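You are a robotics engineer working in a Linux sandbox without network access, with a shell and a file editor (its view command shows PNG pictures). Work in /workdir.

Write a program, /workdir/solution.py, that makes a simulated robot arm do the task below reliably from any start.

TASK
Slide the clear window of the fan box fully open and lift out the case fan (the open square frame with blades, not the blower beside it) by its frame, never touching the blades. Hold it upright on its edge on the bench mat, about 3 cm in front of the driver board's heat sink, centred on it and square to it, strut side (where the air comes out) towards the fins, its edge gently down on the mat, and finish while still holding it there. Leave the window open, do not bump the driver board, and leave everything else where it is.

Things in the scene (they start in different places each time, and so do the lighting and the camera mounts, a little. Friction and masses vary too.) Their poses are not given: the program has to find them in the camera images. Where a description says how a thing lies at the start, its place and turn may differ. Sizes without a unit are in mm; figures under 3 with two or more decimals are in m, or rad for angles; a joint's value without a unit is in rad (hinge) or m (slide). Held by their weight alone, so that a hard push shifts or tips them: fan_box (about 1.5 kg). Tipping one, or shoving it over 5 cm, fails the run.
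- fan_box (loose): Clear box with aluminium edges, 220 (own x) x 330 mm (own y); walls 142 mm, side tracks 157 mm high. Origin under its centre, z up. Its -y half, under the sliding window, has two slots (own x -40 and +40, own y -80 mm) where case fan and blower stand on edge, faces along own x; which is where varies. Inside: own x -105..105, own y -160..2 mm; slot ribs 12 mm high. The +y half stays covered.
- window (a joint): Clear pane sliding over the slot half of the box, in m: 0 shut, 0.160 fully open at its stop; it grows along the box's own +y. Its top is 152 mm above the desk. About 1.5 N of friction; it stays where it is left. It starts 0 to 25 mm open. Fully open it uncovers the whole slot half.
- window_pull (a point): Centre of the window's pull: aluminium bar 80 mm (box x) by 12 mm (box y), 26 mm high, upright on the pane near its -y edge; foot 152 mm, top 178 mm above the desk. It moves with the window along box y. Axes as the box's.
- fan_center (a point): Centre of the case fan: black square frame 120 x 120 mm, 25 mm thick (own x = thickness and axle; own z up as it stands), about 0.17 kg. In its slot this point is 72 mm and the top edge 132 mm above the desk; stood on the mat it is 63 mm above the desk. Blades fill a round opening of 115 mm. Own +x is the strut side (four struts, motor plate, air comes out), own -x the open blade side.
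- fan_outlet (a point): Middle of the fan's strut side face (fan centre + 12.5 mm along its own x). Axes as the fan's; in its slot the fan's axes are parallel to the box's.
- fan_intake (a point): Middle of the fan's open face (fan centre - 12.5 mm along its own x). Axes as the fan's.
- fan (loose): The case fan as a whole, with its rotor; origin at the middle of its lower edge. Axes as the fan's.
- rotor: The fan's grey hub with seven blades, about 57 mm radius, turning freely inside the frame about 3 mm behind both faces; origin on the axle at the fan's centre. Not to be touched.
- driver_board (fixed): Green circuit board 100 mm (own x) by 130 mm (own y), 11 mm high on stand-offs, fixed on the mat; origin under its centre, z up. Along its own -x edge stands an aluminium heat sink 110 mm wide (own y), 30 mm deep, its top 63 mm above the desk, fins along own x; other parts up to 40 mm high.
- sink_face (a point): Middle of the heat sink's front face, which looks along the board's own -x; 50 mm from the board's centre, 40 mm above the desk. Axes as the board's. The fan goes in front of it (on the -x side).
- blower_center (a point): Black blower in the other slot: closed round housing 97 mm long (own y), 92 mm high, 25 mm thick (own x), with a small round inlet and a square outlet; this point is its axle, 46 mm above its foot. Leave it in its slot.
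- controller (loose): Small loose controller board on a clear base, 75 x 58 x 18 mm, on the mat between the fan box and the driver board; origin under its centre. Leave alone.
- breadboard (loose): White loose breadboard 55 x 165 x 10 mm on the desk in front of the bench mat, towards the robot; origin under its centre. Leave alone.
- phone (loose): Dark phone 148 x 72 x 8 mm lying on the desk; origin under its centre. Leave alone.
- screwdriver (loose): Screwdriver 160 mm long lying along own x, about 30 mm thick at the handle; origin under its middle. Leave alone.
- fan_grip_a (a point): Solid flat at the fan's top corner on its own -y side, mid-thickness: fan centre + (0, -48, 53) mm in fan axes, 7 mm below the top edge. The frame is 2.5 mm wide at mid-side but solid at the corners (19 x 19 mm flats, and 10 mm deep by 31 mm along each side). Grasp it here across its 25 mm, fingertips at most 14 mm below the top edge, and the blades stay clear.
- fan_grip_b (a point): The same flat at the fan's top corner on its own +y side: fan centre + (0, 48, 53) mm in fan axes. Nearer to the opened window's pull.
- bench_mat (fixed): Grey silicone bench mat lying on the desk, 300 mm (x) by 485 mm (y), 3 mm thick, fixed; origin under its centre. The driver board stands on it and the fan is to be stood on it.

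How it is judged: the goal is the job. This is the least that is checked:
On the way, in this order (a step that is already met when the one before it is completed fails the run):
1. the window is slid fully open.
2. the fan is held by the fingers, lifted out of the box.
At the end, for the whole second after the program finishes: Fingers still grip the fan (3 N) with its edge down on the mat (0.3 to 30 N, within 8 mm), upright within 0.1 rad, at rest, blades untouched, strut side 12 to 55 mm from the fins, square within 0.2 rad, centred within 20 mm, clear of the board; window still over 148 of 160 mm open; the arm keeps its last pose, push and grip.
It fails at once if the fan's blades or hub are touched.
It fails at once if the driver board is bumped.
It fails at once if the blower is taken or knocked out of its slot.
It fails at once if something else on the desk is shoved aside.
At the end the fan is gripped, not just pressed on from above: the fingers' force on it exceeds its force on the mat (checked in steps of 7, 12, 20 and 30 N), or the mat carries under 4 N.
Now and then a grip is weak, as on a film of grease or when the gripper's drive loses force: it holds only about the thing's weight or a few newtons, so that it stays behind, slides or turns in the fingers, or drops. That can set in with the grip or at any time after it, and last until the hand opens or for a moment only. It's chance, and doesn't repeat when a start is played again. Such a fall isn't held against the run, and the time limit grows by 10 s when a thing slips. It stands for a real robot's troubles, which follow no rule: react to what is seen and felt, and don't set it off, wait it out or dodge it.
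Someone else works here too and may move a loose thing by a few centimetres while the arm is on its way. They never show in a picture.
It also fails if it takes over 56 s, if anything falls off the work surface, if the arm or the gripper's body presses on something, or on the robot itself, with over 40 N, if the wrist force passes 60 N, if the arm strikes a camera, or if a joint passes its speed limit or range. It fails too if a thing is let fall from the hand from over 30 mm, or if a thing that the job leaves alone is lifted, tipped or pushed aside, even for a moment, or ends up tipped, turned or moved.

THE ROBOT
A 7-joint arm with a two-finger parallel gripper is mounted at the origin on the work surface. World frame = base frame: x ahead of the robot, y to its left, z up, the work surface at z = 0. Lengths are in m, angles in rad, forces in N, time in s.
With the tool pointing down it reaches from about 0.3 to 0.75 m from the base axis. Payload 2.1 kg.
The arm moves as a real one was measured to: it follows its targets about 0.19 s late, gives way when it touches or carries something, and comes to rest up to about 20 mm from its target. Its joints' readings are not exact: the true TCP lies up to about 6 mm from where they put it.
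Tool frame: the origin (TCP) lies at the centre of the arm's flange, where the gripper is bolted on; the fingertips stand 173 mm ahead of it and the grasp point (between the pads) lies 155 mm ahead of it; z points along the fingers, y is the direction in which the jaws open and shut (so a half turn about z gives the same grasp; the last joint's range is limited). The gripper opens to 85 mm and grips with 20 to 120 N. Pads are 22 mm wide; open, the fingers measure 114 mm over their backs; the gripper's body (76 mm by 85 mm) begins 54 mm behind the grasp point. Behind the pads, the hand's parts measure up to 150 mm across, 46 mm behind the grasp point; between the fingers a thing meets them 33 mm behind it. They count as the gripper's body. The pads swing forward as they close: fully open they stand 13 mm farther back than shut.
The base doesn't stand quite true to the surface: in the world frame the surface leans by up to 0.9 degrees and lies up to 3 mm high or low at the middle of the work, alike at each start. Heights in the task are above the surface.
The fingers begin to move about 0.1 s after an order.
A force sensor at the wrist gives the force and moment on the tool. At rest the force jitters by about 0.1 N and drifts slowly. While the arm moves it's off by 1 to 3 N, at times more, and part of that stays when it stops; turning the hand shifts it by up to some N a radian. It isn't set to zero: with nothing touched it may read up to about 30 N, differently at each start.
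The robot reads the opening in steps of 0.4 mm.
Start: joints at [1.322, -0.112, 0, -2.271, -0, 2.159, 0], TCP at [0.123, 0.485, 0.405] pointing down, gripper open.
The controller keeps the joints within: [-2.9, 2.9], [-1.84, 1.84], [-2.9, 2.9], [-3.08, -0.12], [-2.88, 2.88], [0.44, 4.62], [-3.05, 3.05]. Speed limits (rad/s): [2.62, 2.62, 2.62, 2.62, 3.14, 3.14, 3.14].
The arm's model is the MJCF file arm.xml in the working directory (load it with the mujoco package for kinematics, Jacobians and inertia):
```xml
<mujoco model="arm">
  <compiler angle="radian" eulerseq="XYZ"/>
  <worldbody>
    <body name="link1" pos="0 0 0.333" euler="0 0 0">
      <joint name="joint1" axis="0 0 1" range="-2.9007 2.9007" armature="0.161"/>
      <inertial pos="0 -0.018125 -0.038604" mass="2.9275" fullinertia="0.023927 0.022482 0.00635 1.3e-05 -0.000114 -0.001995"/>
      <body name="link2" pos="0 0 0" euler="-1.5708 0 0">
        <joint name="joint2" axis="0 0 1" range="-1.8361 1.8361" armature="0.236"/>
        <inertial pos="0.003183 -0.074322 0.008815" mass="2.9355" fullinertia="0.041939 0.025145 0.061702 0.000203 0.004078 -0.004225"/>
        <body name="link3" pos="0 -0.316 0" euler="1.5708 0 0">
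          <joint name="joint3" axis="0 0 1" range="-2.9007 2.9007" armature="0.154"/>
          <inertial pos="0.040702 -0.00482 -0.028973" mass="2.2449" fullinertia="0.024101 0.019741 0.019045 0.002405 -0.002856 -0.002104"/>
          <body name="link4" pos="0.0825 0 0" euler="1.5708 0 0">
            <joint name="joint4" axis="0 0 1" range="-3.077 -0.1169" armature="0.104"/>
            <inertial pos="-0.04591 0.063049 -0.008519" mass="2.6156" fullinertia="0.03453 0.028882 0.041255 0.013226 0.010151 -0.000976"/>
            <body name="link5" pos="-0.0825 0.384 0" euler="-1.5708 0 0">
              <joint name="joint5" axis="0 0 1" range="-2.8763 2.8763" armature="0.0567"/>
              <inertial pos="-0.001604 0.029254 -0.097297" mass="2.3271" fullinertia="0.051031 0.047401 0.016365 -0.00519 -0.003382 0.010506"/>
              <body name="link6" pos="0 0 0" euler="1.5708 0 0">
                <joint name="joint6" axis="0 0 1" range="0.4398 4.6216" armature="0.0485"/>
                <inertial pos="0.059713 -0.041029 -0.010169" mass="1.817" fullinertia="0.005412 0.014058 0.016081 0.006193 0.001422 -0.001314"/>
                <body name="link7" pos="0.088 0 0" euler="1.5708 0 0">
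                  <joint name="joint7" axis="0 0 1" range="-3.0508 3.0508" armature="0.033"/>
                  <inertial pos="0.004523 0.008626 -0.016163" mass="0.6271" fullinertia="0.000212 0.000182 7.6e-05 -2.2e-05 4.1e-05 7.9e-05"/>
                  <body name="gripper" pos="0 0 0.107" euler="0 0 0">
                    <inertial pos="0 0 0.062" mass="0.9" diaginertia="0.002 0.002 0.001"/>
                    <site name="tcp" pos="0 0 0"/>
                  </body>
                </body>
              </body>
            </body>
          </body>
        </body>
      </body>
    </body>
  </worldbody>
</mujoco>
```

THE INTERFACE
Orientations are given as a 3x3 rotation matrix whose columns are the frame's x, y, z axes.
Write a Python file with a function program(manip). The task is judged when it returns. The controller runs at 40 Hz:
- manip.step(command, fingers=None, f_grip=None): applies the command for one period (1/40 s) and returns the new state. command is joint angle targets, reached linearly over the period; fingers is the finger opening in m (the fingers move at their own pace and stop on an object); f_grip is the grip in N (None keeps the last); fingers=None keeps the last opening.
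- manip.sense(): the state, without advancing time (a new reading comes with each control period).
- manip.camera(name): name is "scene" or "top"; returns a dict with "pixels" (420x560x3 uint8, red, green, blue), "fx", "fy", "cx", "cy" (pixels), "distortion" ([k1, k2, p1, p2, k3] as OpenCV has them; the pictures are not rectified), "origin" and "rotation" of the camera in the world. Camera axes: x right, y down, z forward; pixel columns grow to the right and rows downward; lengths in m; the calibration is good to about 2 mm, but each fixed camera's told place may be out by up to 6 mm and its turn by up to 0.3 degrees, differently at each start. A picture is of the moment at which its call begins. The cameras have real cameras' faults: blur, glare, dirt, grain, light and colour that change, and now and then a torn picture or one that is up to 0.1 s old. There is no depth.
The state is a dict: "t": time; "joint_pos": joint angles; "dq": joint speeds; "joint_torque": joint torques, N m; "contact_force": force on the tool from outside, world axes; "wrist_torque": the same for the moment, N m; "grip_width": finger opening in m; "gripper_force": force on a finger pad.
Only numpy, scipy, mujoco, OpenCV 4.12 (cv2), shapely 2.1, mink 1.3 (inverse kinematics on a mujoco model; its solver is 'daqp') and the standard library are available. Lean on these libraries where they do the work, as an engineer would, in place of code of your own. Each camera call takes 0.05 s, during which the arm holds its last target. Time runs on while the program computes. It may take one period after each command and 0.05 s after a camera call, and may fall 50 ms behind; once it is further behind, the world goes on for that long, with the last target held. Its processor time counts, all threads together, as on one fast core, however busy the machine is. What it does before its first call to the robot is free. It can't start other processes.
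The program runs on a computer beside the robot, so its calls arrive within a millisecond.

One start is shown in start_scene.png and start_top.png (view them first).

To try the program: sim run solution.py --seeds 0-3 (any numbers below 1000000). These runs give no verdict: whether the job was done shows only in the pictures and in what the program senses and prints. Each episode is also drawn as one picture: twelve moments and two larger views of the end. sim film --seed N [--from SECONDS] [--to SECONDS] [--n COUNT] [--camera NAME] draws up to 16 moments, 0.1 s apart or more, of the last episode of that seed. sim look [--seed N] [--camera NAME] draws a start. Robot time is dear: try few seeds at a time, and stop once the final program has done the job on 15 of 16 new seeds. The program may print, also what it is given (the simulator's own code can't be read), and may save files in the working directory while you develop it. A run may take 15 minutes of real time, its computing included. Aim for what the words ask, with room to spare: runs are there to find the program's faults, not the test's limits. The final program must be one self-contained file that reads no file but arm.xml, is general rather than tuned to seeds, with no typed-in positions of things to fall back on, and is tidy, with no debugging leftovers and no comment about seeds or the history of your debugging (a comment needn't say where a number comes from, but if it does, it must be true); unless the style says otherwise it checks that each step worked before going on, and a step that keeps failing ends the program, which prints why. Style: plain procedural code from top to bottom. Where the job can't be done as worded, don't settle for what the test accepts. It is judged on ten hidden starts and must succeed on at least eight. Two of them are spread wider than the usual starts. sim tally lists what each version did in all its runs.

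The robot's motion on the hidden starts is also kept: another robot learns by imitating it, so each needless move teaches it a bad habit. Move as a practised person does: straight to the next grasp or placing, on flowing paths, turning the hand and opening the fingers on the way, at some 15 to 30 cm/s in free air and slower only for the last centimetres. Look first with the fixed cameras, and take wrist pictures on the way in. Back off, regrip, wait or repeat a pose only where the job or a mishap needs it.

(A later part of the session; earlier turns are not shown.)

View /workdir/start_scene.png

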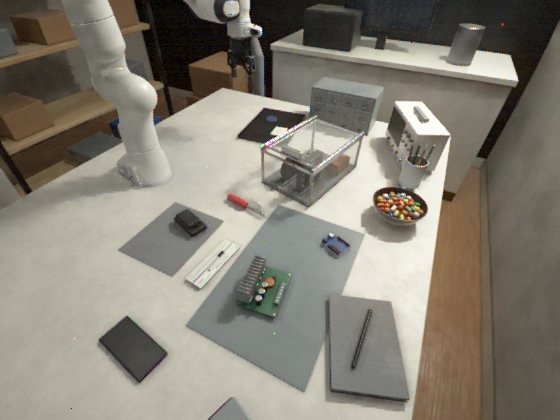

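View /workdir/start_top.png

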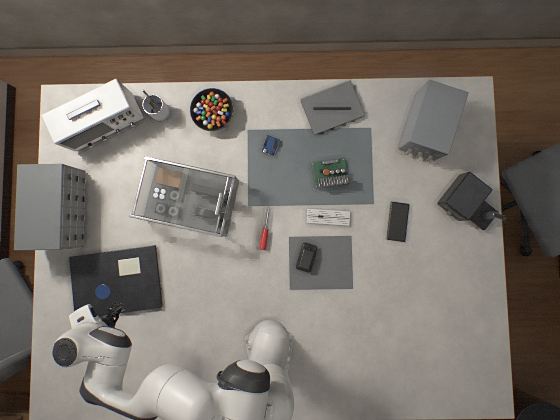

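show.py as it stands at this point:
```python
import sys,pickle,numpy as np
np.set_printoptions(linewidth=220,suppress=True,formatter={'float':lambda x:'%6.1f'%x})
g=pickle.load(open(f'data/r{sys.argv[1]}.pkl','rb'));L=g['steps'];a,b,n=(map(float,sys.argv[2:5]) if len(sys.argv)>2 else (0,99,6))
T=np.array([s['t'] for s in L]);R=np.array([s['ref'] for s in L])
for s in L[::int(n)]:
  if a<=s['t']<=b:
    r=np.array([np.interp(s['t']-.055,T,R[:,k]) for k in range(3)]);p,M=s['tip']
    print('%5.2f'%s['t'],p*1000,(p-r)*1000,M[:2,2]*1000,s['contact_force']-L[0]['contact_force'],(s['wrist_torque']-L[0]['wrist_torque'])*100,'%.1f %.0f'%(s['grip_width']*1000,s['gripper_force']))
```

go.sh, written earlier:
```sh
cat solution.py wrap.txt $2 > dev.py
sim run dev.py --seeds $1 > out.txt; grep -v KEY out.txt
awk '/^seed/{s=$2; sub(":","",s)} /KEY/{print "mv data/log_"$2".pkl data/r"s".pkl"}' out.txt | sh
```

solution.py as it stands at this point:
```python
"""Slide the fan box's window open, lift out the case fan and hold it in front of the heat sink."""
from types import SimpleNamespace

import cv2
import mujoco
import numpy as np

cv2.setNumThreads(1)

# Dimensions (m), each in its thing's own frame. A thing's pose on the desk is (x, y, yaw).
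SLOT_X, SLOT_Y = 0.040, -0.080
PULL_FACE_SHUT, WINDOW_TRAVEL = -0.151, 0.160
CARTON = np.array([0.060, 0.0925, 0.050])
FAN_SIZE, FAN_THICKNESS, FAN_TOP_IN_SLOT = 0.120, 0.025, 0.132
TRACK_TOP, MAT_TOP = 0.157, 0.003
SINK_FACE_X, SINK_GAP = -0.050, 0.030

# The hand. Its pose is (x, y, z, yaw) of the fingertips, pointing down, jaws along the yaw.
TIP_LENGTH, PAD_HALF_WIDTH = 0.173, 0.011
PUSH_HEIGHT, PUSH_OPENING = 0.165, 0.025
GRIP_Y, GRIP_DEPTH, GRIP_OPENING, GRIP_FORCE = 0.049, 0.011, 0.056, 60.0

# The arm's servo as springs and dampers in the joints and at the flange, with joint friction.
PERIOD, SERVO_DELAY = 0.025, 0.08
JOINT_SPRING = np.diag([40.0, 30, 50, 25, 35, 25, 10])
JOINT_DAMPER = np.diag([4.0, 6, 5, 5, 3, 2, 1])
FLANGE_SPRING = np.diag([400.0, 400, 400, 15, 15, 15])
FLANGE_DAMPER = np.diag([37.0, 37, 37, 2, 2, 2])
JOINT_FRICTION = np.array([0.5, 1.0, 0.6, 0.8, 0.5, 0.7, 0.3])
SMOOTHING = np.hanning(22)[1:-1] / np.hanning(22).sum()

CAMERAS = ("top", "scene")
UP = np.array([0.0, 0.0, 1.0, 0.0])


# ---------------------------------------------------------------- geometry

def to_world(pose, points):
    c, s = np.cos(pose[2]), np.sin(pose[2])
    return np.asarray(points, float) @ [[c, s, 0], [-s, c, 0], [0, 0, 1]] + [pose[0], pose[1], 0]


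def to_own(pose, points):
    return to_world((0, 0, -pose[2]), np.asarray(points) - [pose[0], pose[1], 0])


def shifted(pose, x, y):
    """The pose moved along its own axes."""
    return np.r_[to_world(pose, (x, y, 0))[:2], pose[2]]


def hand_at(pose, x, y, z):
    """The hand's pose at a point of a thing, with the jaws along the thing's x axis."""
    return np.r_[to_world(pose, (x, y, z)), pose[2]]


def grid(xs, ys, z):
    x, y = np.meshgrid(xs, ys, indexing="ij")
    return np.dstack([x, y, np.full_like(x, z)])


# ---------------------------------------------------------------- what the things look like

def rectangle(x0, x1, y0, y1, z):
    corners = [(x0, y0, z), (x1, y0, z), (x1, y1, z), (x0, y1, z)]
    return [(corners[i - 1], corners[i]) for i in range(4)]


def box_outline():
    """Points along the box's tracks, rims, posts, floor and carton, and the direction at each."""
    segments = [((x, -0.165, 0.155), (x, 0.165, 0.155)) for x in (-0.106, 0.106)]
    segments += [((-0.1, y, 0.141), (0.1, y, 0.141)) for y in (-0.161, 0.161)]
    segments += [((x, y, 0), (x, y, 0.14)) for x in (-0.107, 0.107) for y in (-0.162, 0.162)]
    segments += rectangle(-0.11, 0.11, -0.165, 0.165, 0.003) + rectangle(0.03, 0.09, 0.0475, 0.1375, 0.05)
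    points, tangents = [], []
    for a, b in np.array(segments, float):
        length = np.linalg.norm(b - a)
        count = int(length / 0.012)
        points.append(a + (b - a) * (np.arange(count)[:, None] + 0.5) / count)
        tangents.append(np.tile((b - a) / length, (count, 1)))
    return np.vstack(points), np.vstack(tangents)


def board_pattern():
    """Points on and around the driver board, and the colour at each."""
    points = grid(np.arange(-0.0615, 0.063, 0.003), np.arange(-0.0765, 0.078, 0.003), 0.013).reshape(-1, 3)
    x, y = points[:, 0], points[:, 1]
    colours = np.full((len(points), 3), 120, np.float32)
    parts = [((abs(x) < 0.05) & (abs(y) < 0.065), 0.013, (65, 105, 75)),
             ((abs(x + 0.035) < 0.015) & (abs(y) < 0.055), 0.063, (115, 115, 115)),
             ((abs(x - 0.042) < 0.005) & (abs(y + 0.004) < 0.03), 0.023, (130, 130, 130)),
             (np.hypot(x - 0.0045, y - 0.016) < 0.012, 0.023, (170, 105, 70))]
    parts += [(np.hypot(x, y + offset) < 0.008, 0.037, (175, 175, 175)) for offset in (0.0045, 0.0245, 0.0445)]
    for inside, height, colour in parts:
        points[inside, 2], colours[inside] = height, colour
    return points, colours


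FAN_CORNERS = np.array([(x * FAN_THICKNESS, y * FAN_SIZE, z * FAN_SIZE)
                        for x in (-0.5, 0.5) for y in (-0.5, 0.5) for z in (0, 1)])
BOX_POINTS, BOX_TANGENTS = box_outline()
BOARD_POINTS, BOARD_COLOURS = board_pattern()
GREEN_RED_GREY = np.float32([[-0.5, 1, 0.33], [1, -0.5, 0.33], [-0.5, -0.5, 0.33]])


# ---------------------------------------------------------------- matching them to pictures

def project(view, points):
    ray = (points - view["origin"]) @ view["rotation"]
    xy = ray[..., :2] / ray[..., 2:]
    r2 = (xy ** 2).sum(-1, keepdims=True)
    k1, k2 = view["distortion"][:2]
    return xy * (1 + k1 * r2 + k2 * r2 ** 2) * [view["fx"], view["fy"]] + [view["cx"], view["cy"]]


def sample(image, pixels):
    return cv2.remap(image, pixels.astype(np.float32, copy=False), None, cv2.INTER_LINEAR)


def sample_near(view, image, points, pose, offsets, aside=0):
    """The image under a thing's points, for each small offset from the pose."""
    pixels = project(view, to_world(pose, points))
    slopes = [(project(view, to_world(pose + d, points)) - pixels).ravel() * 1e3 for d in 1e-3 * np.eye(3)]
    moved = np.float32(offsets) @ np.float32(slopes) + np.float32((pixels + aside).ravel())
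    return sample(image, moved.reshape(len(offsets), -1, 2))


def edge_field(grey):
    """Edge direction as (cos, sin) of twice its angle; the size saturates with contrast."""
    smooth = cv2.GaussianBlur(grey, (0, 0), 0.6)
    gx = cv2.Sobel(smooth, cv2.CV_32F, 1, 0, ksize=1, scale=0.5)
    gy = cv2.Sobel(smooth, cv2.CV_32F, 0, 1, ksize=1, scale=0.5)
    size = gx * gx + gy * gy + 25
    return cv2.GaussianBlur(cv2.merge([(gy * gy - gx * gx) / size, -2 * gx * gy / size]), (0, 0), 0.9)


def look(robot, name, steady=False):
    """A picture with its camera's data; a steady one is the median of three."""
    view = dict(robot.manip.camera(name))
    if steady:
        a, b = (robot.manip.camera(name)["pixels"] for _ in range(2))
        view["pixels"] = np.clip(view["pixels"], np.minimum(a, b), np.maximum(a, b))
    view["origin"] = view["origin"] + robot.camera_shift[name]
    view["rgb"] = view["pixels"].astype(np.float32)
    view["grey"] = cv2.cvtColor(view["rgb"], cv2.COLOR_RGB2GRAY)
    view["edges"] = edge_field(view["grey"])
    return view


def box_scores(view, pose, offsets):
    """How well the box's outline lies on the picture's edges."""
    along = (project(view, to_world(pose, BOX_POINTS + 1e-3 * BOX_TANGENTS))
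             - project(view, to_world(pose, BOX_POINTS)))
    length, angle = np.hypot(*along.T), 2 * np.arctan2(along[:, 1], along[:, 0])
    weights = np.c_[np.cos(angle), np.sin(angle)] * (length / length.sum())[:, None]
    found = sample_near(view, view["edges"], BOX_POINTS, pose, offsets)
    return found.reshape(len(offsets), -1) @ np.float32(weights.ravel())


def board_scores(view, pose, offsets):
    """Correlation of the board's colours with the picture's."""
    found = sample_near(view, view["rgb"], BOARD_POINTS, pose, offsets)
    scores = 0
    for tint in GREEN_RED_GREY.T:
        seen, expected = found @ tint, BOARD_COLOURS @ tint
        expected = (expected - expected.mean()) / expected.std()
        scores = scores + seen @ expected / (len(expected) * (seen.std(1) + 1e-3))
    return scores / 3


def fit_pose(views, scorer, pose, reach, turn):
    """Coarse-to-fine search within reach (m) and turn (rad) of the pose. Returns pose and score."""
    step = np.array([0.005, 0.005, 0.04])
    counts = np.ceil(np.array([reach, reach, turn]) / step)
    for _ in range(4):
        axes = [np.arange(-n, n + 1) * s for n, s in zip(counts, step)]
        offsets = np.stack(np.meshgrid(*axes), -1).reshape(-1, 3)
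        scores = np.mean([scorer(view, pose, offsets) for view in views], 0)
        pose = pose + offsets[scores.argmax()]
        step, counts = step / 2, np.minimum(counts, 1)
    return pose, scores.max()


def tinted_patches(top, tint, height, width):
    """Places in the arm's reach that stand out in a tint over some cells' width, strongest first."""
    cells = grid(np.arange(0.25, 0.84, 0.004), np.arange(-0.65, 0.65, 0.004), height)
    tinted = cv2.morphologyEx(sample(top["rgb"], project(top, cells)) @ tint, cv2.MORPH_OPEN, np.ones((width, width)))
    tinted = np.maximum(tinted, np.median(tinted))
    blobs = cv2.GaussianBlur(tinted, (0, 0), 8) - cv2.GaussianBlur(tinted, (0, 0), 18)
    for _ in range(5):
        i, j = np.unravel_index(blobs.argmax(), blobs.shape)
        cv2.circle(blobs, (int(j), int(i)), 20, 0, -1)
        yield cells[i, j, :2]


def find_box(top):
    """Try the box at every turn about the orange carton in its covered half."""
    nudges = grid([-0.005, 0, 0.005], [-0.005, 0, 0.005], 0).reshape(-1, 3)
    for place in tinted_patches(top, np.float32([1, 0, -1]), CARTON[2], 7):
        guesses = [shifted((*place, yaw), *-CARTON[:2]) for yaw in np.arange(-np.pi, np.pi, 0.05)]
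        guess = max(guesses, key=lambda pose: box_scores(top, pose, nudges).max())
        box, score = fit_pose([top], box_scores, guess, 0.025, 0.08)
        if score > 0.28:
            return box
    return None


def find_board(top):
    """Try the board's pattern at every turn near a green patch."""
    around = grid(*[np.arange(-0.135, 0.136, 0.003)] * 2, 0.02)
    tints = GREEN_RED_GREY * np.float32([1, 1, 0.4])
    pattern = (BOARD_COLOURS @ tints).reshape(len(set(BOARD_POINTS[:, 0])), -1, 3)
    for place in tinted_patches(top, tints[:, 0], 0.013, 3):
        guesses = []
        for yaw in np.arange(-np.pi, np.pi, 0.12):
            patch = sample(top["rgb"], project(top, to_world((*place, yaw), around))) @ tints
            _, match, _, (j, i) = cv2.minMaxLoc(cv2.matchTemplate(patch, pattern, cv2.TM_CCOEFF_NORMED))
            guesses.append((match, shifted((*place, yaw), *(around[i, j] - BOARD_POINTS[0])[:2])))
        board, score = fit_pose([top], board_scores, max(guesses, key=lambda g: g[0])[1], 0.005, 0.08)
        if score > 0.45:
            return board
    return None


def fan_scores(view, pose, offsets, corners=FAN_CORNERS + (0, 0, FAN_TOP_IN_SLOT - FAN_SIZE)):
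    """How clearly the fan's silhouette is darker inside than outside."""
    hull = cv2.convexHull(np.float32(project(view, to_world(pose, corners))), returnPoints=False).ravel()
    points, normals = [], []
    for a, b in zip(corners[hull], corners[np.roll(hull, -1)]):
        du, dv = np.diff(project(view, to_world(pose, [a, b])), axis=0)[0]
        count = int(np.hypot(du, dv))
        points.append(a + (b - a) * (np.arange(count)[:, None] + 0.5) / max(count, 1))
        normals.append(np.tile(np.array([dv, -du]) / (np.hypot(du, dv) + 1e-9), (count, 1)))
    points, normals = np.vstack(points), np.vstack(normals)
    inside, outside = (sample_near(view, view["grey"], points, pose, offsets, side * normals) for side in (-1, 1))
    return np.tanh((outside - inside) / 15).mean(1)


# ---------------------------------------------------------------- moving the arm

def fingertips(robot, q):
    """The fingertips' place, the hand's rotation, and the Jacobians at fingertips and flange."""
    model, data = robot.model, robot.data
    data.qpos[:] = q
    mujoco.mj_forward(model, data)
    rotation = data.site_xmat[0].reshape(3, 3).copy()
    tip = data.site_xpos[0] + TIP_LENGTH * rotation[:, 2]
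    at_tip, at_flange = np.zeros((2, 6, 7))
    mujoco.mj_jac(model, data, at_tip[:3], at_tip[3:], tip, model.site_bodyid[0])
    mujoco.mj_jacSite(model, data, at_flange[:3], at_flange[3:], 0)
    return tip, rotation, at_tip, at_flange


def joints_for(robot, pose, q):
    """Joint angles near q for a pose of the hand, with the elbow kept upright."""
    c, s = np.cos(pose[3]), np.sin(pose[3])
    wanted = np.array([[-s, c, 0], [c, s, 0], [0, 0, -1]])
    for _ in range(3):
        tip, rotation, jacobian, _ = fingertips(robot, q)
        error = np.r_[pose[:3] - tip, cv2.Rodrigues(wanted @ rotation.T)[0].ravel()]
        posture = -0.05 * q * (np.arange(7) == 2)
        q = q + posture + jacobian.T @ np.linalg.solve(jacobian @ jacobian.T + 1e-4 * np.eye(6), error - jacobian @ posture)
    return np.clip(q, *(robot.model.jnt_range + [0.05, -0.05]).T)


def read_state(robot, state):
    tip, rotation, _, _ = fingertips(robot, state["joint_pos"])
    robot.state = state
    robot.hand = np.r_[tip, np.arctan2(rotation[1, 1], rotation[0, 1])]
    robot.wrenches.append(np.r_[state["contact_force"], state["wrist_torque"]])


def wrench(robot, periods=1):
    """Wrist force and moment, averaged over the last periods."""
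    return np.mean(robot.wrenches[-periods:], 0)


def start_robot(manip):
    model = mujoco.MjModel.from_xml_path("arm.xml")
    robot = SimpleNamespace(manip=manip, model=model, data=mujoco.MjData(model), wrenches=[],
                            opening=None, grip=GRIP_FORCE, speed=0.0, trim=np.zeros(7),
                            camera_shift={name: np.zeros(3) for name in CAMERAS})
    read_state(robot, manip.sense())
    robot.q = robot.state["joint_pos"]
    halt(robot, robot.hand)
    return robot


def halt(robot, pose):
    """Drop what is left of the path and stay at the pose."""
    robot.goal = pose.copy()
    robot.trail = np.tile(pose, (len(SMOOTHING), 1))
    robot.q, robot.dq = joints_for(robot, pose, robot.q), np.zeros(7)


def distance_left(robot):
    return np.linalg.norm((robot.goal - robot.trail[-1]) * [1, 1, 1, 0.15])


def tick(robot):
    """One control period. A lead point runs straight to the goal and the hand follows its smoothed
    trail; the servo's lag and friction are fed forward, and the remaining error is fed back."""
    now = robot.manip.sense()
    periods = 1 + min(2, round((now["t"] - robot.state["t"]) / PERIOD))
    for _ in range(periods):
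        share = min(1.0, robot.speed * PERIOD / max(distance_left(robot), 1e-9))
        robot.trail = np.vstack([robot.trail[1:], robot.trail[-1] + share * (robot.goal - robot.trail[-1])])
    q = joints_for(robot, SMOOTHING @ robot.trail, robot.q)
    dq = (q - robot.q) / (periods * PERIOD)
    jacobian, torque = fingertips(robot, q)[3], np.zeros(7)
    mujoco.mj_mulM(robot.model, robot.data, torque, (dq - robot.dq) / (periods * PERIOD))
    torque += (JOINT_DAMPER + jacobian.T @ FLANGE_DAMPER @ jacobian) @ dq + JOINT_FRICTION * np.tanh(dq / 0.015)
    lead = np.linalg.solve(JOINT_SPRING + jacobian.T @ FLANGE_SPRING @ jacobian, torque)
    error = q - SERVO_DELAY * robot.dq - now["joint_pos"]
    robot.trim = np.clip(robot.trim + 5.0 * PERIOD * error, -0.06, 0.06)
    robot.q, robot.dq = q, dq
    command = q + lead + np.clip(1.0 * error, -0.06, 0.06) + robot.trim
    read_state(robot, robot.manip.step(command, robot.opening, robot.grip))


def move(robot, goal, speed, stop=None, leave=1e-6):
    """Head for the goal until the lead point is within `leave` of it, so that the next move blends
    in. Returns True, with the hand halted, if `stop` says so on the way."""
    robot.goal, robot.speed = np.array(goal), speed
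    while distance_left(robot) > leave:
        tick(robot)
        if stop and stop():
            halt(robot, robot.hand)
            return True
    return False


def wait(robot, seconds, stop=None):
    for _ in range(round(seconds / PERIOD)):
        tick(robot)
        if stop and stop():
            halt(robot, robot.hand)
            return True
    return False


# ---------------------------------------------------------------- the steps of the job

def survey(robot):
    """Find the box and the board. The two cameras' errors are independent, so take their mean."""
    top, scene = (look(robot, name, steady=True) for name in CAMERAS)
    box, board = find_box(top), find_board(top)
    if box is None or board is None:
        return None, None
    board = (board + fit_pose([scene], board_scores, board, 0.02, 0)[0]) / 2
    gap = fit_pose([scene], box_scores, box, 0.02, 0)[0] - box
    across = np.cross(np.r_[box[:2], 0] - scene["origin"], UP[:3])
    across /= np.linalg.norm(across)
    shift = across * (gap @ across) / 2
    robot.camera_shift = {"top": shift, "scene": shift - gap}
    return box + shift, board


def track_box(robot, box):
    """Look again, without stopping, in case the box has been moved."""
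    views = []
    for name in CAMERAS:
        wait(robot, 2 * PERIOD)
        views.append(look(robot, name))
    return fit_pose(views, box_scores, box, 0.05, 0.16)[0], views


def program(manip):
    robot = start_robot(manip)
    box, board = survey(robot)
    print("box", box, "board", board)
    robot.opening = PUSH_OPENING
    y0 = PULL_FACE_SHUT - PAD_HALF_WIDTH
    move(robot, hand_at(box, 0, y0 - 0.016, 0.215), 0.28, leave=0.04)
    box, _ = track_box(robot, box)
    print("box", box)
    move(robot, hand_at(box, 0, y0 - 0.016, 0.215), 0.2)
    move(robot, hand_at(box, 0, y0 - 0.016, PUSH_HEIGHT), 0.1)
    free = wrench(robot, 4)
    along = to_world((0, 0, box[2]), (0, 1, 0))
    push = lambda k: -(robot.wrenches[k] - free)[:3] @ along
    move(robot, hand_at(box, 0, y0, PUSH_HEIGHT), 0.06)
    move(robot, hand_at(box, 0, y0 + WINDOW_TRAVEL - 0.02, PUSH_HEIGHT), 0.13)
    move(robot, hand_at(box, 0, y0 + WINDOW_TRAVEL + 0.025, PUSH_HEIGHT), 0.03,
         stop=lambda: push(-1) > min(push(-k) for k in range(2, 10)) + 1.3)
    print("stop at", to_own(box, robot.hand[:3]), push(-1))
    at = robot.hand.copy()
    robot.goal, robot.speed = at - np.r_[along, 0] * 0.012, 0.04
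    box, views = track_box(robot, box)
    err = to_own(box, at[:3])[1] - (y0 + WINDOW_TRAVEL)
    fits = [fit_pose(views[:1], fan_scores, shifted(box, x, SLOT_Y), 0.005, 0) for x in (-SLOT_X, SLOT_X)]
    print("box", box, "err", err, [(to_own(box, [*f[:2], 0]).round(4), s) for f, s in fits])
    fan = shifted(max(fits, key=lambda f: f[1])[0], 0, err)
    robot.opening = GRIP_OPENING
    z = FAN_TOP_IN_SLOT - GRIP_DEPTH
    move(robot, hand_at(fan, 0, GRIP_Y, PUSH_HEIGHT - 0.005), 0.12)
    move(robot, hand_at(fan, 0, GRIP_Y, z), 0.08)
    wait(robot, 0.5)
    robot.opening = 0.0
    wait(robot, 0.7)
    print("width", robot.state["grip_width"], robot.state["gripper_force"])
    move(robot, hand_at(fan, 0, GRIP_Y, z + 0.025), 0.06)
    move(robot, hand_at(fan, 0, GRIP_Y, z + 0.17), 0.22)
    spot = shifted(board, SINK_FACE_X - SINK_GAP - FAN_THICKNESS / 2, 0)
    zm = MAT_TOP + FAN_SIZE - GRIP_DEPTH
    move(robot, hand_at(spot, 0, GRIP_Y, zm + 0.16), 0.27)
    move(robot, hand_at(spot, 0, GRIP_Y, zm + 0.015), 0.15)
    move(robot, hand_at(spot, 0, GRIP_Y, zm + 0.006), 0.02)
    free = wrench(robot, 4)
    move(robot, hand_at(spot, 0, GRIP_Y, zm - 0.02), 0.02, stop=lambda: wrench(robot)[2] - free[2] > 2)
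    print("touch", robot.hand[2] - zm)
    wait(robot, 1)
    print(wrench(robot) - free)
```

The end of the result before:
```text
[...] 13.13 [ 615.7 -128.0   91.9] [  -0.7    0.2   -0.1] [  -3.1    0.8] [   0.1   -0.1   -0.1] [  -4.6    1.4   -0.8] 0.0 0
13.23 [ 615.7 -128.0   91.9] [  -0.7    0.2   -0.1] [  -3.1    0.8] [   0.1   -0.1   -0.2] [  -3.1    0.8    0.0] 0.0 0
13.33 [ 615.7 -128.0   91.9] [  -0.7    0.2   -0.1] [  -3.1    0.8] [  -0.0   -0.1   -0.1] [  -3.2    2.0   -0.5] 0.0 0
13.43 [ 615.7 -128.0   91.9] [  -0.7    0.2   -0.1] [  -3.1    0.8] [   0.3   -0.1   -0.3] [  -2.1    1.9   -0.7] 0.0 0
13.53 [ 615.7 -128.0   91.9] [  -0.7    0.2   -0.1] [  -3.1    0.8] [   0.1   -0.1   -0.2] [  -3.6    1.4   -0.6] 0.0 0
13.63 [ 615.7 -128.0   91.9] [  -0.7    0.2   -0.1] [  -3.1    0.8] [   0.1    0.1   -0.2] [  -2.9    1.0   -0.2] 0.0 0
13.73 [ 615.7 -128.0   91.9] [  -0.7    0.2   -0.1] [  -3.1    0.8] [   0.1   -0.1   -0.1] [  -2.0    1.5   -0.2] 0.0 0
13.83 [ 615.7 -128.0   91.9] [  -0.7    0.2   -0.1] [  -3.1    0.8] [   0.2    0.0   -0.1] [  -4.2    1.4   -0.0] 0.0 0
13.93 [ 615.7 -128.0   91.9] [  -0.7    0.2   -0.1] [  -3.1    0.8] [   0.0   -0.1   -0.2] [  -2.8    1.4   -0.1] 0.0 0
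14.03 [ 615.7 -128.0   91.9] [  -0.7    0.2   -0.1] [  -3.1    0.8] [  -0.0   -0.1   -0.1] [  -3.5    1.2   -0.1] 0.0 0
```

```bash
cd /workdir; cp data/r3.pkl osc.pkl; cat > sur.py <<'E'
import pickle,numpy as np,mujoco
np.set_printoptions(linewidth=220,suppress=True,precision=3)
KQ=np.array([40.,30,50,25,35,25,10]);DQ=np.array([4.,6,5,5,3,2,1])
class Sur:
    def __init__(s,p,q0):
        s.m=mujoco.MjModel.from_xml_path('arm.xml');s.m.opt.gravity[:]=0;s.m.opt.timestep=.005;s.d=mujoco.MjData(s.m)
        s.m.dof_frictionloss[:]=abs(p[8:15]);s.m.dof_solimp[:,:2]=.9999;s.m.dof_solref[:,0]=.01;s.m.dof_damping[:]=DQ*p[7];s.m.dof_armature[:4]+=p[16]
        s.p=p;s.d.qpos[:]=q0;s.h=[q0]*60;s.f=q0.copy();s.t=0;s.J=np.zeros((6,7));mujoco.mj_forward(s.m,s.d);s.ext=None;s.F=np.zeros(3)
        s.kx=np.repeat(p[2:4],3);s.dx=np.repeat(p[4:6],3)
    def sense(s): return dict(t=s.t,joint_pos=s.d.qpos.copy(),dq=s.d.qvel.copy(),contact_force=s.F.copy(),wrist_torque=np.zeros(3))
    def step(s,c,f=None,g=None):
        a=s.h[-1];p=s.p;d=s.d;J=s.J;n=p[0]/.005;i=int(n);w=n-i
        for k in range(1,6):
            s.h.append(a+(c-a)*k/5);u=s.h[-1-i]*(1-w)+s.h[-2-i]*w;s.f+=(u-s.f)*.005/(.005+abs(p[1]))
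            mujoco.mj_jacSite(s.m,d,J[:3],J[3:],0);e=s.f-d.qpos
            d.qfrc_applied[:]=KQ*p[6]*e+J.T@(s.kx*(J@e)-s.dx*(J@d.qvel))-J[2]*p[15]
            mujoco.mj_step(s.m,d)
        s.t+=.025;return s.sense()
def replay(p,T,C,Q):
    s=Sur(p,Q[0].copy());o=[]
    for i in range(len(T)):
        for k in range(round((T[i]-T[i-1])/.025)-1 if i else 0): s.step(C[i-1])
        o.append(s.step(C[i])['joint_pos'])
    return np.array(o)-Q
if __name__=='__main__':
    from scipy.optimize import least_squares
    L,_=pickle.load(open('e1.pkl','rb'));D=[(np.array([l[2]['t'] for l in X]),np.array([l[1] for l in X]),np.array([l[2]['joint_pos'] for l in X])) for X in(L[:250],L[770:])]
    L=pickle.load(open('osc.pkl','rb'))['steps'];D.append(tuple(np.array([s[k] for s in L]) for k in('t','cmd','joint_pos')))
    p0=np.array([.03,.04,400,15,37,2,1,1,.6,1.1,.7,.9,.6,.8,.35,2,.05])
    r=least_squares(lambda x:np.concatenate([replay(x*p0,*d).ravel() for d in D]),np.ones(len(p0)),diff_step=.02,max_nfev=15,bounds=(0,30))
    print(r.x*p0,[replay(r.x*p0,*d).std(0)*1000 for d in D]);np.save('sur.npy',r.x*p0)
E
time OMP_NUM_THREADS=1 python sur.py
```

```text
[  0.05    0.012 324.678   9.261  35.244   1.366   0.684   0.802   0.623   0.804   0.457   0.802   0.487   0.564   0.277   2.428   0.002] [array([2.888, 1.639, 2.668, 1.108, 0.109, 1.236, 1.03 ]), array([2.157, 2.386, 1.854, 1.861, 0.016, 3.056, 0.753]), array([2.57 , 2.698, 2.323, 3.105, 1.482, 2.934, 2.183])]

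real	0m30.357s
user	0m30.031s
sys	0m0.132s
```

```bash
cd /workdir; python - <<'E'
s=open('solution.py').read()
a=s.index('PERIOD, SERVO_DELAY');b=s.index('SMOOTHING =')
s=s[:a]+'''PERIOD, SERVO_DELAY = 0.025, 0.08
JOINT_SPRING = np.diag([27.0, 21, 34, 17, 24, 17, 7])
JOINT_DAMPER = np.diag([3.2, 4.8, 4, 4, 2.4, 1.6, 0.8])
FLANGE_SPRING = np.diag([325.0, 325, 325, 9, 9, 9])
FLANGE_DAMPER = np.diag([35.0, 35, 35, 1.4, 1.4, 1.4])
JOINT_FRICTION = np.array([0.55, 0.7, 0.4, 0.7, 0.4, 0.5, 0.25])
GAIN_P, GAIN_I, GAIN_D = 1.0, 2.0, 0.1
'''+s[b:]
a=s.index('    error = q - SERVO');b=s.index('    read_state(robot, robot.manip.step')
s=s[:a]+'''    error = q - SERVO_DELAY * (dq - ddq * (SERVO_DELAY - PERIOD) / 2) - now["joint_pos"]
    speed_error = dq - ddq * (SERVO_DELAY - PERIOD / 2) - now["dq"]
    robot.trim = np.clip(robot.trim + GAIN_I * PERIOD * error, -0.06, 0.06)
    robot.q, robot.dq = q, dq
    command = q + lead + robot.trim + np.clip(GAIN_P * error + GAIN_D * speed_error, -0.06, 0.06)
'''+s[b:]
s=s.replace('torque, (dq - robot.dq) / (periods * PERIOD))','torque, ddq)').replace('    jacobian, torque =','    ddq = (dq - robot.dq) / (periods * PERIOD)\n    jacobian, torque =')
open('solution.py','w').write(s)
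E
cat > tune.py <<'E'
from sur import *
import solution as S, itertools
from multiprocessing import Pool
p=np.load('sur.npy');p2=p.copy();p2[[2,3,6]]*=1.25;p2[0]+=.015;p2[8:15]*=1.3
def run(g):
  S.GAIN_P,S.GAIN_I,S.GAIN_D,S.SERVO_DELAY=g;out=[]
  for pp in(p,p2):
    m=Sur(pp,np.array([1.322,-.107,0,-2.27,0,2.159,0]));r=S.start_robot(m);H=[];b=(.588,.346,.03)
    rec=lambda:H.append(np.r_[r.hand[:3],(S.SMOOTHING@r.trail)[:3]])
    mv=lambda x,y,z,v:S.move(r,S.hand_at(b,x,y,z),v,rec)
    mv(0,-.178,.215,.27);mv(0,-.178,.165,.1);n=len(H);mv(0,-.02,.165,.12);mv(0,0,.165,.03);mv(-.04,-.03,.16,.12);mv(-.04,-.03,.121,.08);S.wait(r,.6,rec);k=len(H);S.wait(r,.5,rec);mv(-.04,-.03,.29,.2);mv(0,-.5,.27,.27);mv(0,-.5,.13,.15);mv(0,-.5,.11,.02)
    H=np.array(H);e=np.linalg.norm(H[2:,:3]-H[:-2,3:],axis=1)*1000;out+=[np.sqrt((e**2).mean()),e[n:].max(),e[k]]
  return g,np.array(out)
R=Pool(4).map(run,list(itertools.product((0,.5,1,1.5),(1,2,3.5),(0.05,.12,.2,.3),(.07,.09))))
for g,o in sorted(R,key=lambda r:r[1][0]+r[1][3])[:22]:print(g,o)
E
OMP_NUM_THREADS=1 python tune.py
```

```text
(1, 2, 0.12, 0.07) [1.537 3.514 0.327 2.255 5.976 1.209]
(0.5, 3.5, 0.12, 0.07) [1.692 4.053 0.694 2.113 5.056 1.374]
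(0.5, 2, 0.12, 0.07) [1.723 3.555 0.427 2.088 6.12  1.155]
(1, 1, 0.12, 0.07) [1.604 3.456 0.632 2.24  6.153 1.15 ]
(1, 3.5, 0.12, 0.07) [1.578 3.964 0.428 2.323 5.418 1.503]
(0.5, 1, 0.12, 0.07) [1.895 3.871 0.993 2.206 6.46  1.33 ]
(0.5, 2, 0.05, 0.07) [1.88  4.07  0.84  2.366 6.905 1.255]
(0, 3.5, 0.12, 0.07) [2.084 4.979 1.212 2.299 5.181 1.897]
(0, 2, 0.12, 0.07) [2.163 3.738 0.755 2.242 6.047 1.38 ]
(1, 1, 0.05, 0.07) [1.797 3.907 0.748 2.628 7.55  1.251]
(0.5, 3.5, 0.2, 0.07) [1.785 4.338 0.949 2.655 7.207 1.497]
(0.5, 1, 0.05, 0.07) [2.048 4.349 1.142 2.422 7.328 1.301]
(0.5, 3.5, 0.05, 0.07) [1.928 4.581 1.397 2.583 7.23  2.161]
(1, 2, 0.05, 0.07) [1.77  3.944 0.602 2.777 7.825 1.383]
(0.5, 2, 0.2, 0.07) [1.752 4.168 1.015 2.803 7.815 2.243]
(0.5, 1, 0.2, 0.07) [1.885 3.738 1.481 2.685 6.536 2.736]
(0.5, 1, 0.12, 0.09) [2.414 3.972 1.013 2.367 4.711 1.436]
(0, 2, 0.05, 0.07) [2.316 4.084 1.129 2.468 6.829 1.468]
(0, 3.5, 0.2, 0.07) [1.969 5.028 0.798 2.844 8.366 2.495]
(0, 2, 0.2, 0.07) [2.123 3.712 0.78  2.707 6.853 1.731]
(1, 1, 0.12, 0.09) [2.429 4.077 0.835 2.478 5.077 1.299]
(0.5, 1, 0.05, 0.09) [2.454 4.023 1.009 2.463 5.485 1.412]
```

```bash
cd /workdir; sed -i 's/= 1.0, 2.0, 0.1$/= 0.7, 2.5, 0.11/; s/= 0.025, 0.08$/= 0.025, 0.075/' solution.py
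python - <<'E'
s=open('solution.py').read()
s=s.replace('''    fan = shifted(max(''','''    if abs(err) > 0.014 or abs(fits[0][1] - fits[1][1]) < 0.08:
        return
    fan = shifted(max(''')
open('solution.py','w').write(s)
E
sh go.sh 0-3; python show.py 3 2 99 4
```

```text
seed 0: ran (15.17 s, 0.15 s of it while the program computed)
  peaks (forces smoothed over 0.04 s; joint_speed as a share of its limit): {'wrist_N': 3.47, 'joint_speed': 0.27}
  printed:
    box [ 0.61560717  0.29699306 -0.49659265] board [ 0.68590367 -0.20279692  0.06840735]
    box [ 0.61560717  0.29699306 -0.49159265]
    stop at [ 0.00020115 -0.01595717  0.16465827] 2.7632339752148325
    box [ 0.61560717  0.29636806 -0.51159265] err -0.013404976969837898 [(array([-0.0315, -0.0774,  0.    ]), np.float32(0.41393664)), (array([ 0.0431, -0.0754,  0.    ]), np.float32(0.7208715))]
    width 0.023232 59.03018074168358
    touch 0.002088665730321723
    [-0.03904388 -0.00709226  2.95732229 -0.12298607 -0.012392    0.01068308]
seed 1: ran (7.42 s, 0.15 s of it while the program computed)
  peaks (forces smoothed over 0.04 s; joint_speed as a share of its limit): {'wrist_N': 4.32, 'joint_speed': 0.22}
  printed:
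    box [ 0.59948545  0.37653102 -0.20159265] board [ 0.69688886 -0.18637206 -0.36659265]
    box [ 0.60073545  0.37653102 -0.19159265]
    stop at [ 0.00029015 -0.01876771  0.16541268] 5.985828042360726
    box [ 0.60073545  0.37653102 -0.20659265] err -0.016761241688199403 [(array([-0.0407, -0.0738,  0.    ]), np.float32(0.3897544)), (array([ 0.0418, -0.0732,  0.    ]), np.float32(0.3477946))]
seed 2: ran (15.1 s, 0.07 s of it while the program computed)
  peaks (forces smoothed over 0.04 s; joint_speed as a share of its limit): {'wrist_N': 3.44, 'joint_speed': 0.24}
  printed:
    box [ 0.60482874  0.36246494 -0.08659265] board [ 0.68754438 -0.10606791  0.13340735]
    box [ 0.60482874  0.36246494 -0.08659265]
    stop at [ 0.00082158 -0.015948    0.16548395] 2.209344187741138
    box [ 0.60482874  0.36246494 -0.10159265] err -0.013933886484235936 [(array([-0.0399, -0.075 ,  0.    ]), np.float32(0.77036405)), (array([ 0.0402, -0.0756,  0.    ]), np.float32(0.64205205))]
    width 0.023232 59.60835231648893
    touch 0.0009452038489320275
    [-0.46828044  0.18781683  3.08531614 -0.0353237   0.20126787 -0.03430046]
seed 3: ran (8.05 s, 0.1 s of it while the program computed)
  peaks (forces smoothed over 0.04 s; joint_speed as a share of its limit): {'wrist_N': 4.11, 'joint_speed': 0.24}
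  printed:
    box [0.58764251 0.34620977 0.02840735] board [ 0.69127476 -0.20141744 -0.28659265]
    box [0.58764251 0.34558477 0.03840735]
    stop at [ 0.00035396 -0.00329473  0.16496262] 5.732243925726482
    box [0.58639251 0.34558477 0.04340735] err -0.0013506962039891786 [(array([-0.0423, -0.0755,  0.    ]), np.float32(0.76704407)), (array([ 0.0333, -0.0753,  0.    ]), np.float32(0.6997599))]
seed 0 drawn, picture: /workdir/pics/film_30_0.png
seed 1 drawn, picture: /workdir/pics/film_30_1.png
seed 2 drawn, picture: /workdir/pics/film_30_2.png
seed 3 drawn, picture: /workdir/pics/film_30_3.png
4 run
 2.02 [ 444.0  267.7  219.4] [   0.8   -1.3   -0.3] [   1.7   -0.1] [  -1.0    0.4    0.7] [  -3.3    0.5   -0.4] 25.0 0
 2.12 [ 466.9  252.1  218.7] [   0.6   -1.2   -0.2] [   1.4   -1.0] [  -0.5   -0.2    0.7] [  -4.4    1.1   -0.1] 25.0 0
 2.23 [ 490.3  236.8  218.3] [   0.8   -1.0    0.1] [   2.1    0.2] [   0.2   -0.2    0.4] [  -3.4   -0.1   -0.7] 25.0 0
 2.38 [ 524.9  213.0  217.4] [   0.6   -1.4    0.2] [   1.2   -0.6] [  -0.3    0.2    0.5] [  -5.4    1.0   -0.7] 25.0 0
 2.52 [ 556.9  191.7  215.9] [  -1.6    0.4   -0.2] [  -0.4    1.1] [  -0.2   -0.6    0.5] [  -7.2   -6.1   -0.9] 25.0 0
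 2.62 [ 578.2  177.4  215.8] [   0.4   -1.0    0.5] [   0.9    0.7] [   2.0   -0.8   -1.3] [ -10.4   -8.0   -1.4] 25.0 0
 2.73 [ 592.4  168.1  214.5] [   2.7   -2.5    1.5] [   0.8    2.4] [   2.4   -1.3    0.8] [ -17.8  -16.7   -2.4] 25.0 0
 2.83 [ 594.6  166.5  208.7] [   0.7   -1.5    1.0] [  -3.3    0.8] [   0.1   -0.6    0.3] [ -12.3   -0.6   -0.6] 25.0 0
 2.92 [ 595.3  169.1  200.2] [   0.9    1.4    1.0] [   1.7    2.5] [  -0.2    0.8    0.4] [   5.1   -0.2   -0.8] 25.0 0
 3.02 [ 594.0  167.0  188.5] [  -0.5   -0.7   -0.8] [  -3.4    2.1] [  -0.5   -0.5   -0.2] [  -4.9    4.2   -0.6] 25.0 0
 3.12 [ 595.9  164.8  178.4] [   1.5   -3.0   -1.0] [  -0.4    1.8] [  -0.6   -0.5   -0.6] [ -11.7   -2.0   -2.2] 25.0 0
 3.23 [ 595.6  167.2  170.3] [   1.2   -1.8   -1.1] [  -1.2    3.5] [   0.2   -0.8   -0.3] [  -5.7   -2.0   -1.2] 25.0 0
 3.33 [ 594.5  170.8  165.5] [   0.2   -1.3   -1.1] [  -2.9    1.7] [   0.1   -0.5   -0.3] [  -6.7    1.2   -1.1] 25.0 0
 3.42 [ 595.4  176.4  165.3] [   1.3   -1.1    0.1] [   2.8    3.3] [  -0.5   -0.5    0.1] [  -9.2    0.6   -1.1] 25.0 0
 3.52 [ 594.3  184.1  165.6] [   0.5   -0.9    0.6] [   1.2    2.1] [  -0.2   -0.4    0.0] [  -9.0   -0.4   -1.1] 25.0 0
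 3.62 [ 593.8  195.1  165.1] [   0.4   -0.1    0.1] [   1.4    2.1] [  -0.4   -7.6    2.8] [-230.7   13.4   19.4] 25.0 5
 3.73 [ 593.5  205.2  165.1] [   0.6   -2.2    0.1] [   0.1   -2.1] [   0.5   -2.5   -0.7] [ -75.5  -12.4    3.3] 25.0 1
 3.83 [ 593.2  217.4  165.0] [   0.7   -3.0   -0.0] [  -0.6   -1.3] [   0.5   -2.3    0.3] [ -62.4   -0.1    3.6] 25.0 1
 3.92 [ 592.8  230.5  165.0] [   0.8   -2.9    0.0] [   0.3   -2.0] [   0.9   -2.0    1.1] [ -69.0  -12.8    3.6] 25.0 1
 4.03 [ 592.4  244.0  165.0] [   1.0   -2.4    0.0] [   0.5   -1.6] [   0.9   -2.9    0.4] [ -65.7  -12.3    3.0] 25.0 1
 4.12 [ 592.1  257.3  165.0] [   1.1   -2.0    0.0] [   0.7   -0.9] [   0.9   -2.4    0.5] [ -65.3  -15.7    3.2] 25.0 1
 4.22 [ 591.6  270.7  165.1] [   1.2   -1.7    0.1] [   1.1   -0.6] [   1.7   -2.4    0.4] [ -67.0  -24.1    1.9] 25.0 1
 4.33 [ 591.3  284.1  165.1] [   1.3   -1.2    0.1] [   1.6   -0.2] [   1.5   -2.7   -0.2] [ -65.8  -31.5    1.8] 25.0 1
 4.42 [ 590.9  297.5  165.1] [   1.4   -0.8    0.1] [   1.9    0.2] [   1.5   -2.2    0.4] [ -65.3  -38.9    2.4] 25.0 1
 4.53 [ 590.5  310.4  165.1] [   1.5   -0.1    0.1] [   2.4    0.7] [   1.4   -1.4    0.3] [ -57.4  -46.1    1.2] 25.0 1
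 4.62 [ 590.2  320.7  165.1] [   1.6    0.9    0.1] [   3.0    1.2] [   1.3   -1.0    0.4] [ -45.1  -51.0   -0.7] 25.0 1
 4.72 [ 589.9  326.5  165.1] [   1.5    0.9    0.1] [   3.0    1.3] [   1.6   -0.9   -0.0] [ -43.7  -43.2    0.7] 25.0 1
 4.83 [ 589.3  329.3  165.0] [   1.1    0.2    0.0] [   2.3    0.9] [   1.4   -1.5   -0.2] [ -49.3  -43.8    0.4] 25.0 1
 4.92 [ 589.2  332.3  165.1] [   1.1    0.3    0.1] [   3.1    0.7] [   1.9   -1.8   -0.4] [ -50.0  -48.7    0.9] 25.0 1
 5.03 [ 588.6  335.8  165.0] [   0.6    0.8   -0.0] [   2.3   -0.3] [   1.9   -1.8   -0.2] [ -50.1  -43.8   -0.4] 25.0 1
 5.12 [ 588.4  339.2  165.0] [   0.5    1.1   -0.0] [   2.8   -0.2] [   1.8   -1.7    0.2] [ -46.0  -43.3    1.1] 25.0 1
 5.22 [ 588.2  341.7  165.0] [   0.4    0.6   -0.0] [   2.1   -1.1] [   1.5   -2.4    0.1] [ -49.6  -43.7    0.9] 25.0 1
 5.38 [ 588.2  342.4  165.0] [   0.0    0.2   -0.0] [   0.1   -4.3] [  -0.6   -2.1    0.8] [ -54.1   21.1    4.8] 25.0 1
 5.53 [ 588.1  342.3  164.9] [  -0.0    0.4   -0.0] [  -0.1   -4.4] [   0.3   -1.3    0.8] [ -31.3   -4.7    1.1] 25.0 1
 5.62 [ 588.1  342.3  164.9] [  -0.0    0.4   -0.0] [  -0.1   -4.4] [   0.3   -1.3    0.9] [ -35.8   -6.8    1.6] 25.0 1
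 5.72 [ 588.1  342.3  164.9] [  -0.0    0.4   -0.0] [  -0.1   -4.4] [   0.4   -1.4    1.1] [ -30.9   -6.5    1.0] 25.0 1
 5.83 [ 588.1  342.3  164.9] [  -0.0    0.4   -0.0] [  -0.1   -4.4] [   0.3   -1.1    0.9] [ -33.2   -8.4    1.2] 25.0 1
 5.92 [ 588.1  342.3  164.9] [  -0.0    0.4   -0.1] [  -0.1   -4.4] [   0.3   -1.1    1.0] [ -30.5   -8.7    1.8] 25.0 1
 6.03 [ 588.1  342.3  164.9] [  -0.0    0.4   -0.1] [  -0.1   -4.5] [   0.3   -1.2    1.0] [ -31.9   -6.8    0.9] 25.0 1
 6.12 [ 588.1  342.3  164.9] [  -0.0    0.4   -0.1] [  -0.1   -4.4] [   0.4   -1.2    0.9] [ -31.8   -8.2    1.0] 25.0 1
 6.22 [ 588.1  342.3  164.9] [  -0.0    0.4   -0.1] [  -0.1   -4.4] [   0.3   -1.1    0.9] [ -31.4   -7.5    1.3] 25.0 1
 6.33 [ 588.1  342.3  164.9] [  -0.0    0.4   -0.0] [  -0.1   -4.4] [   0.3   -1.1    0.9] [ -32.4   -7.4    0.6] 25.0 1
 6.42 [ 588.1  342.3  164.9] [  -0.0    0.4   -0.1] [  -0.1   -4.4] [   0.3   -1.2    0.9] [ -30.6   -8.0    0.8] 25.0 1
```

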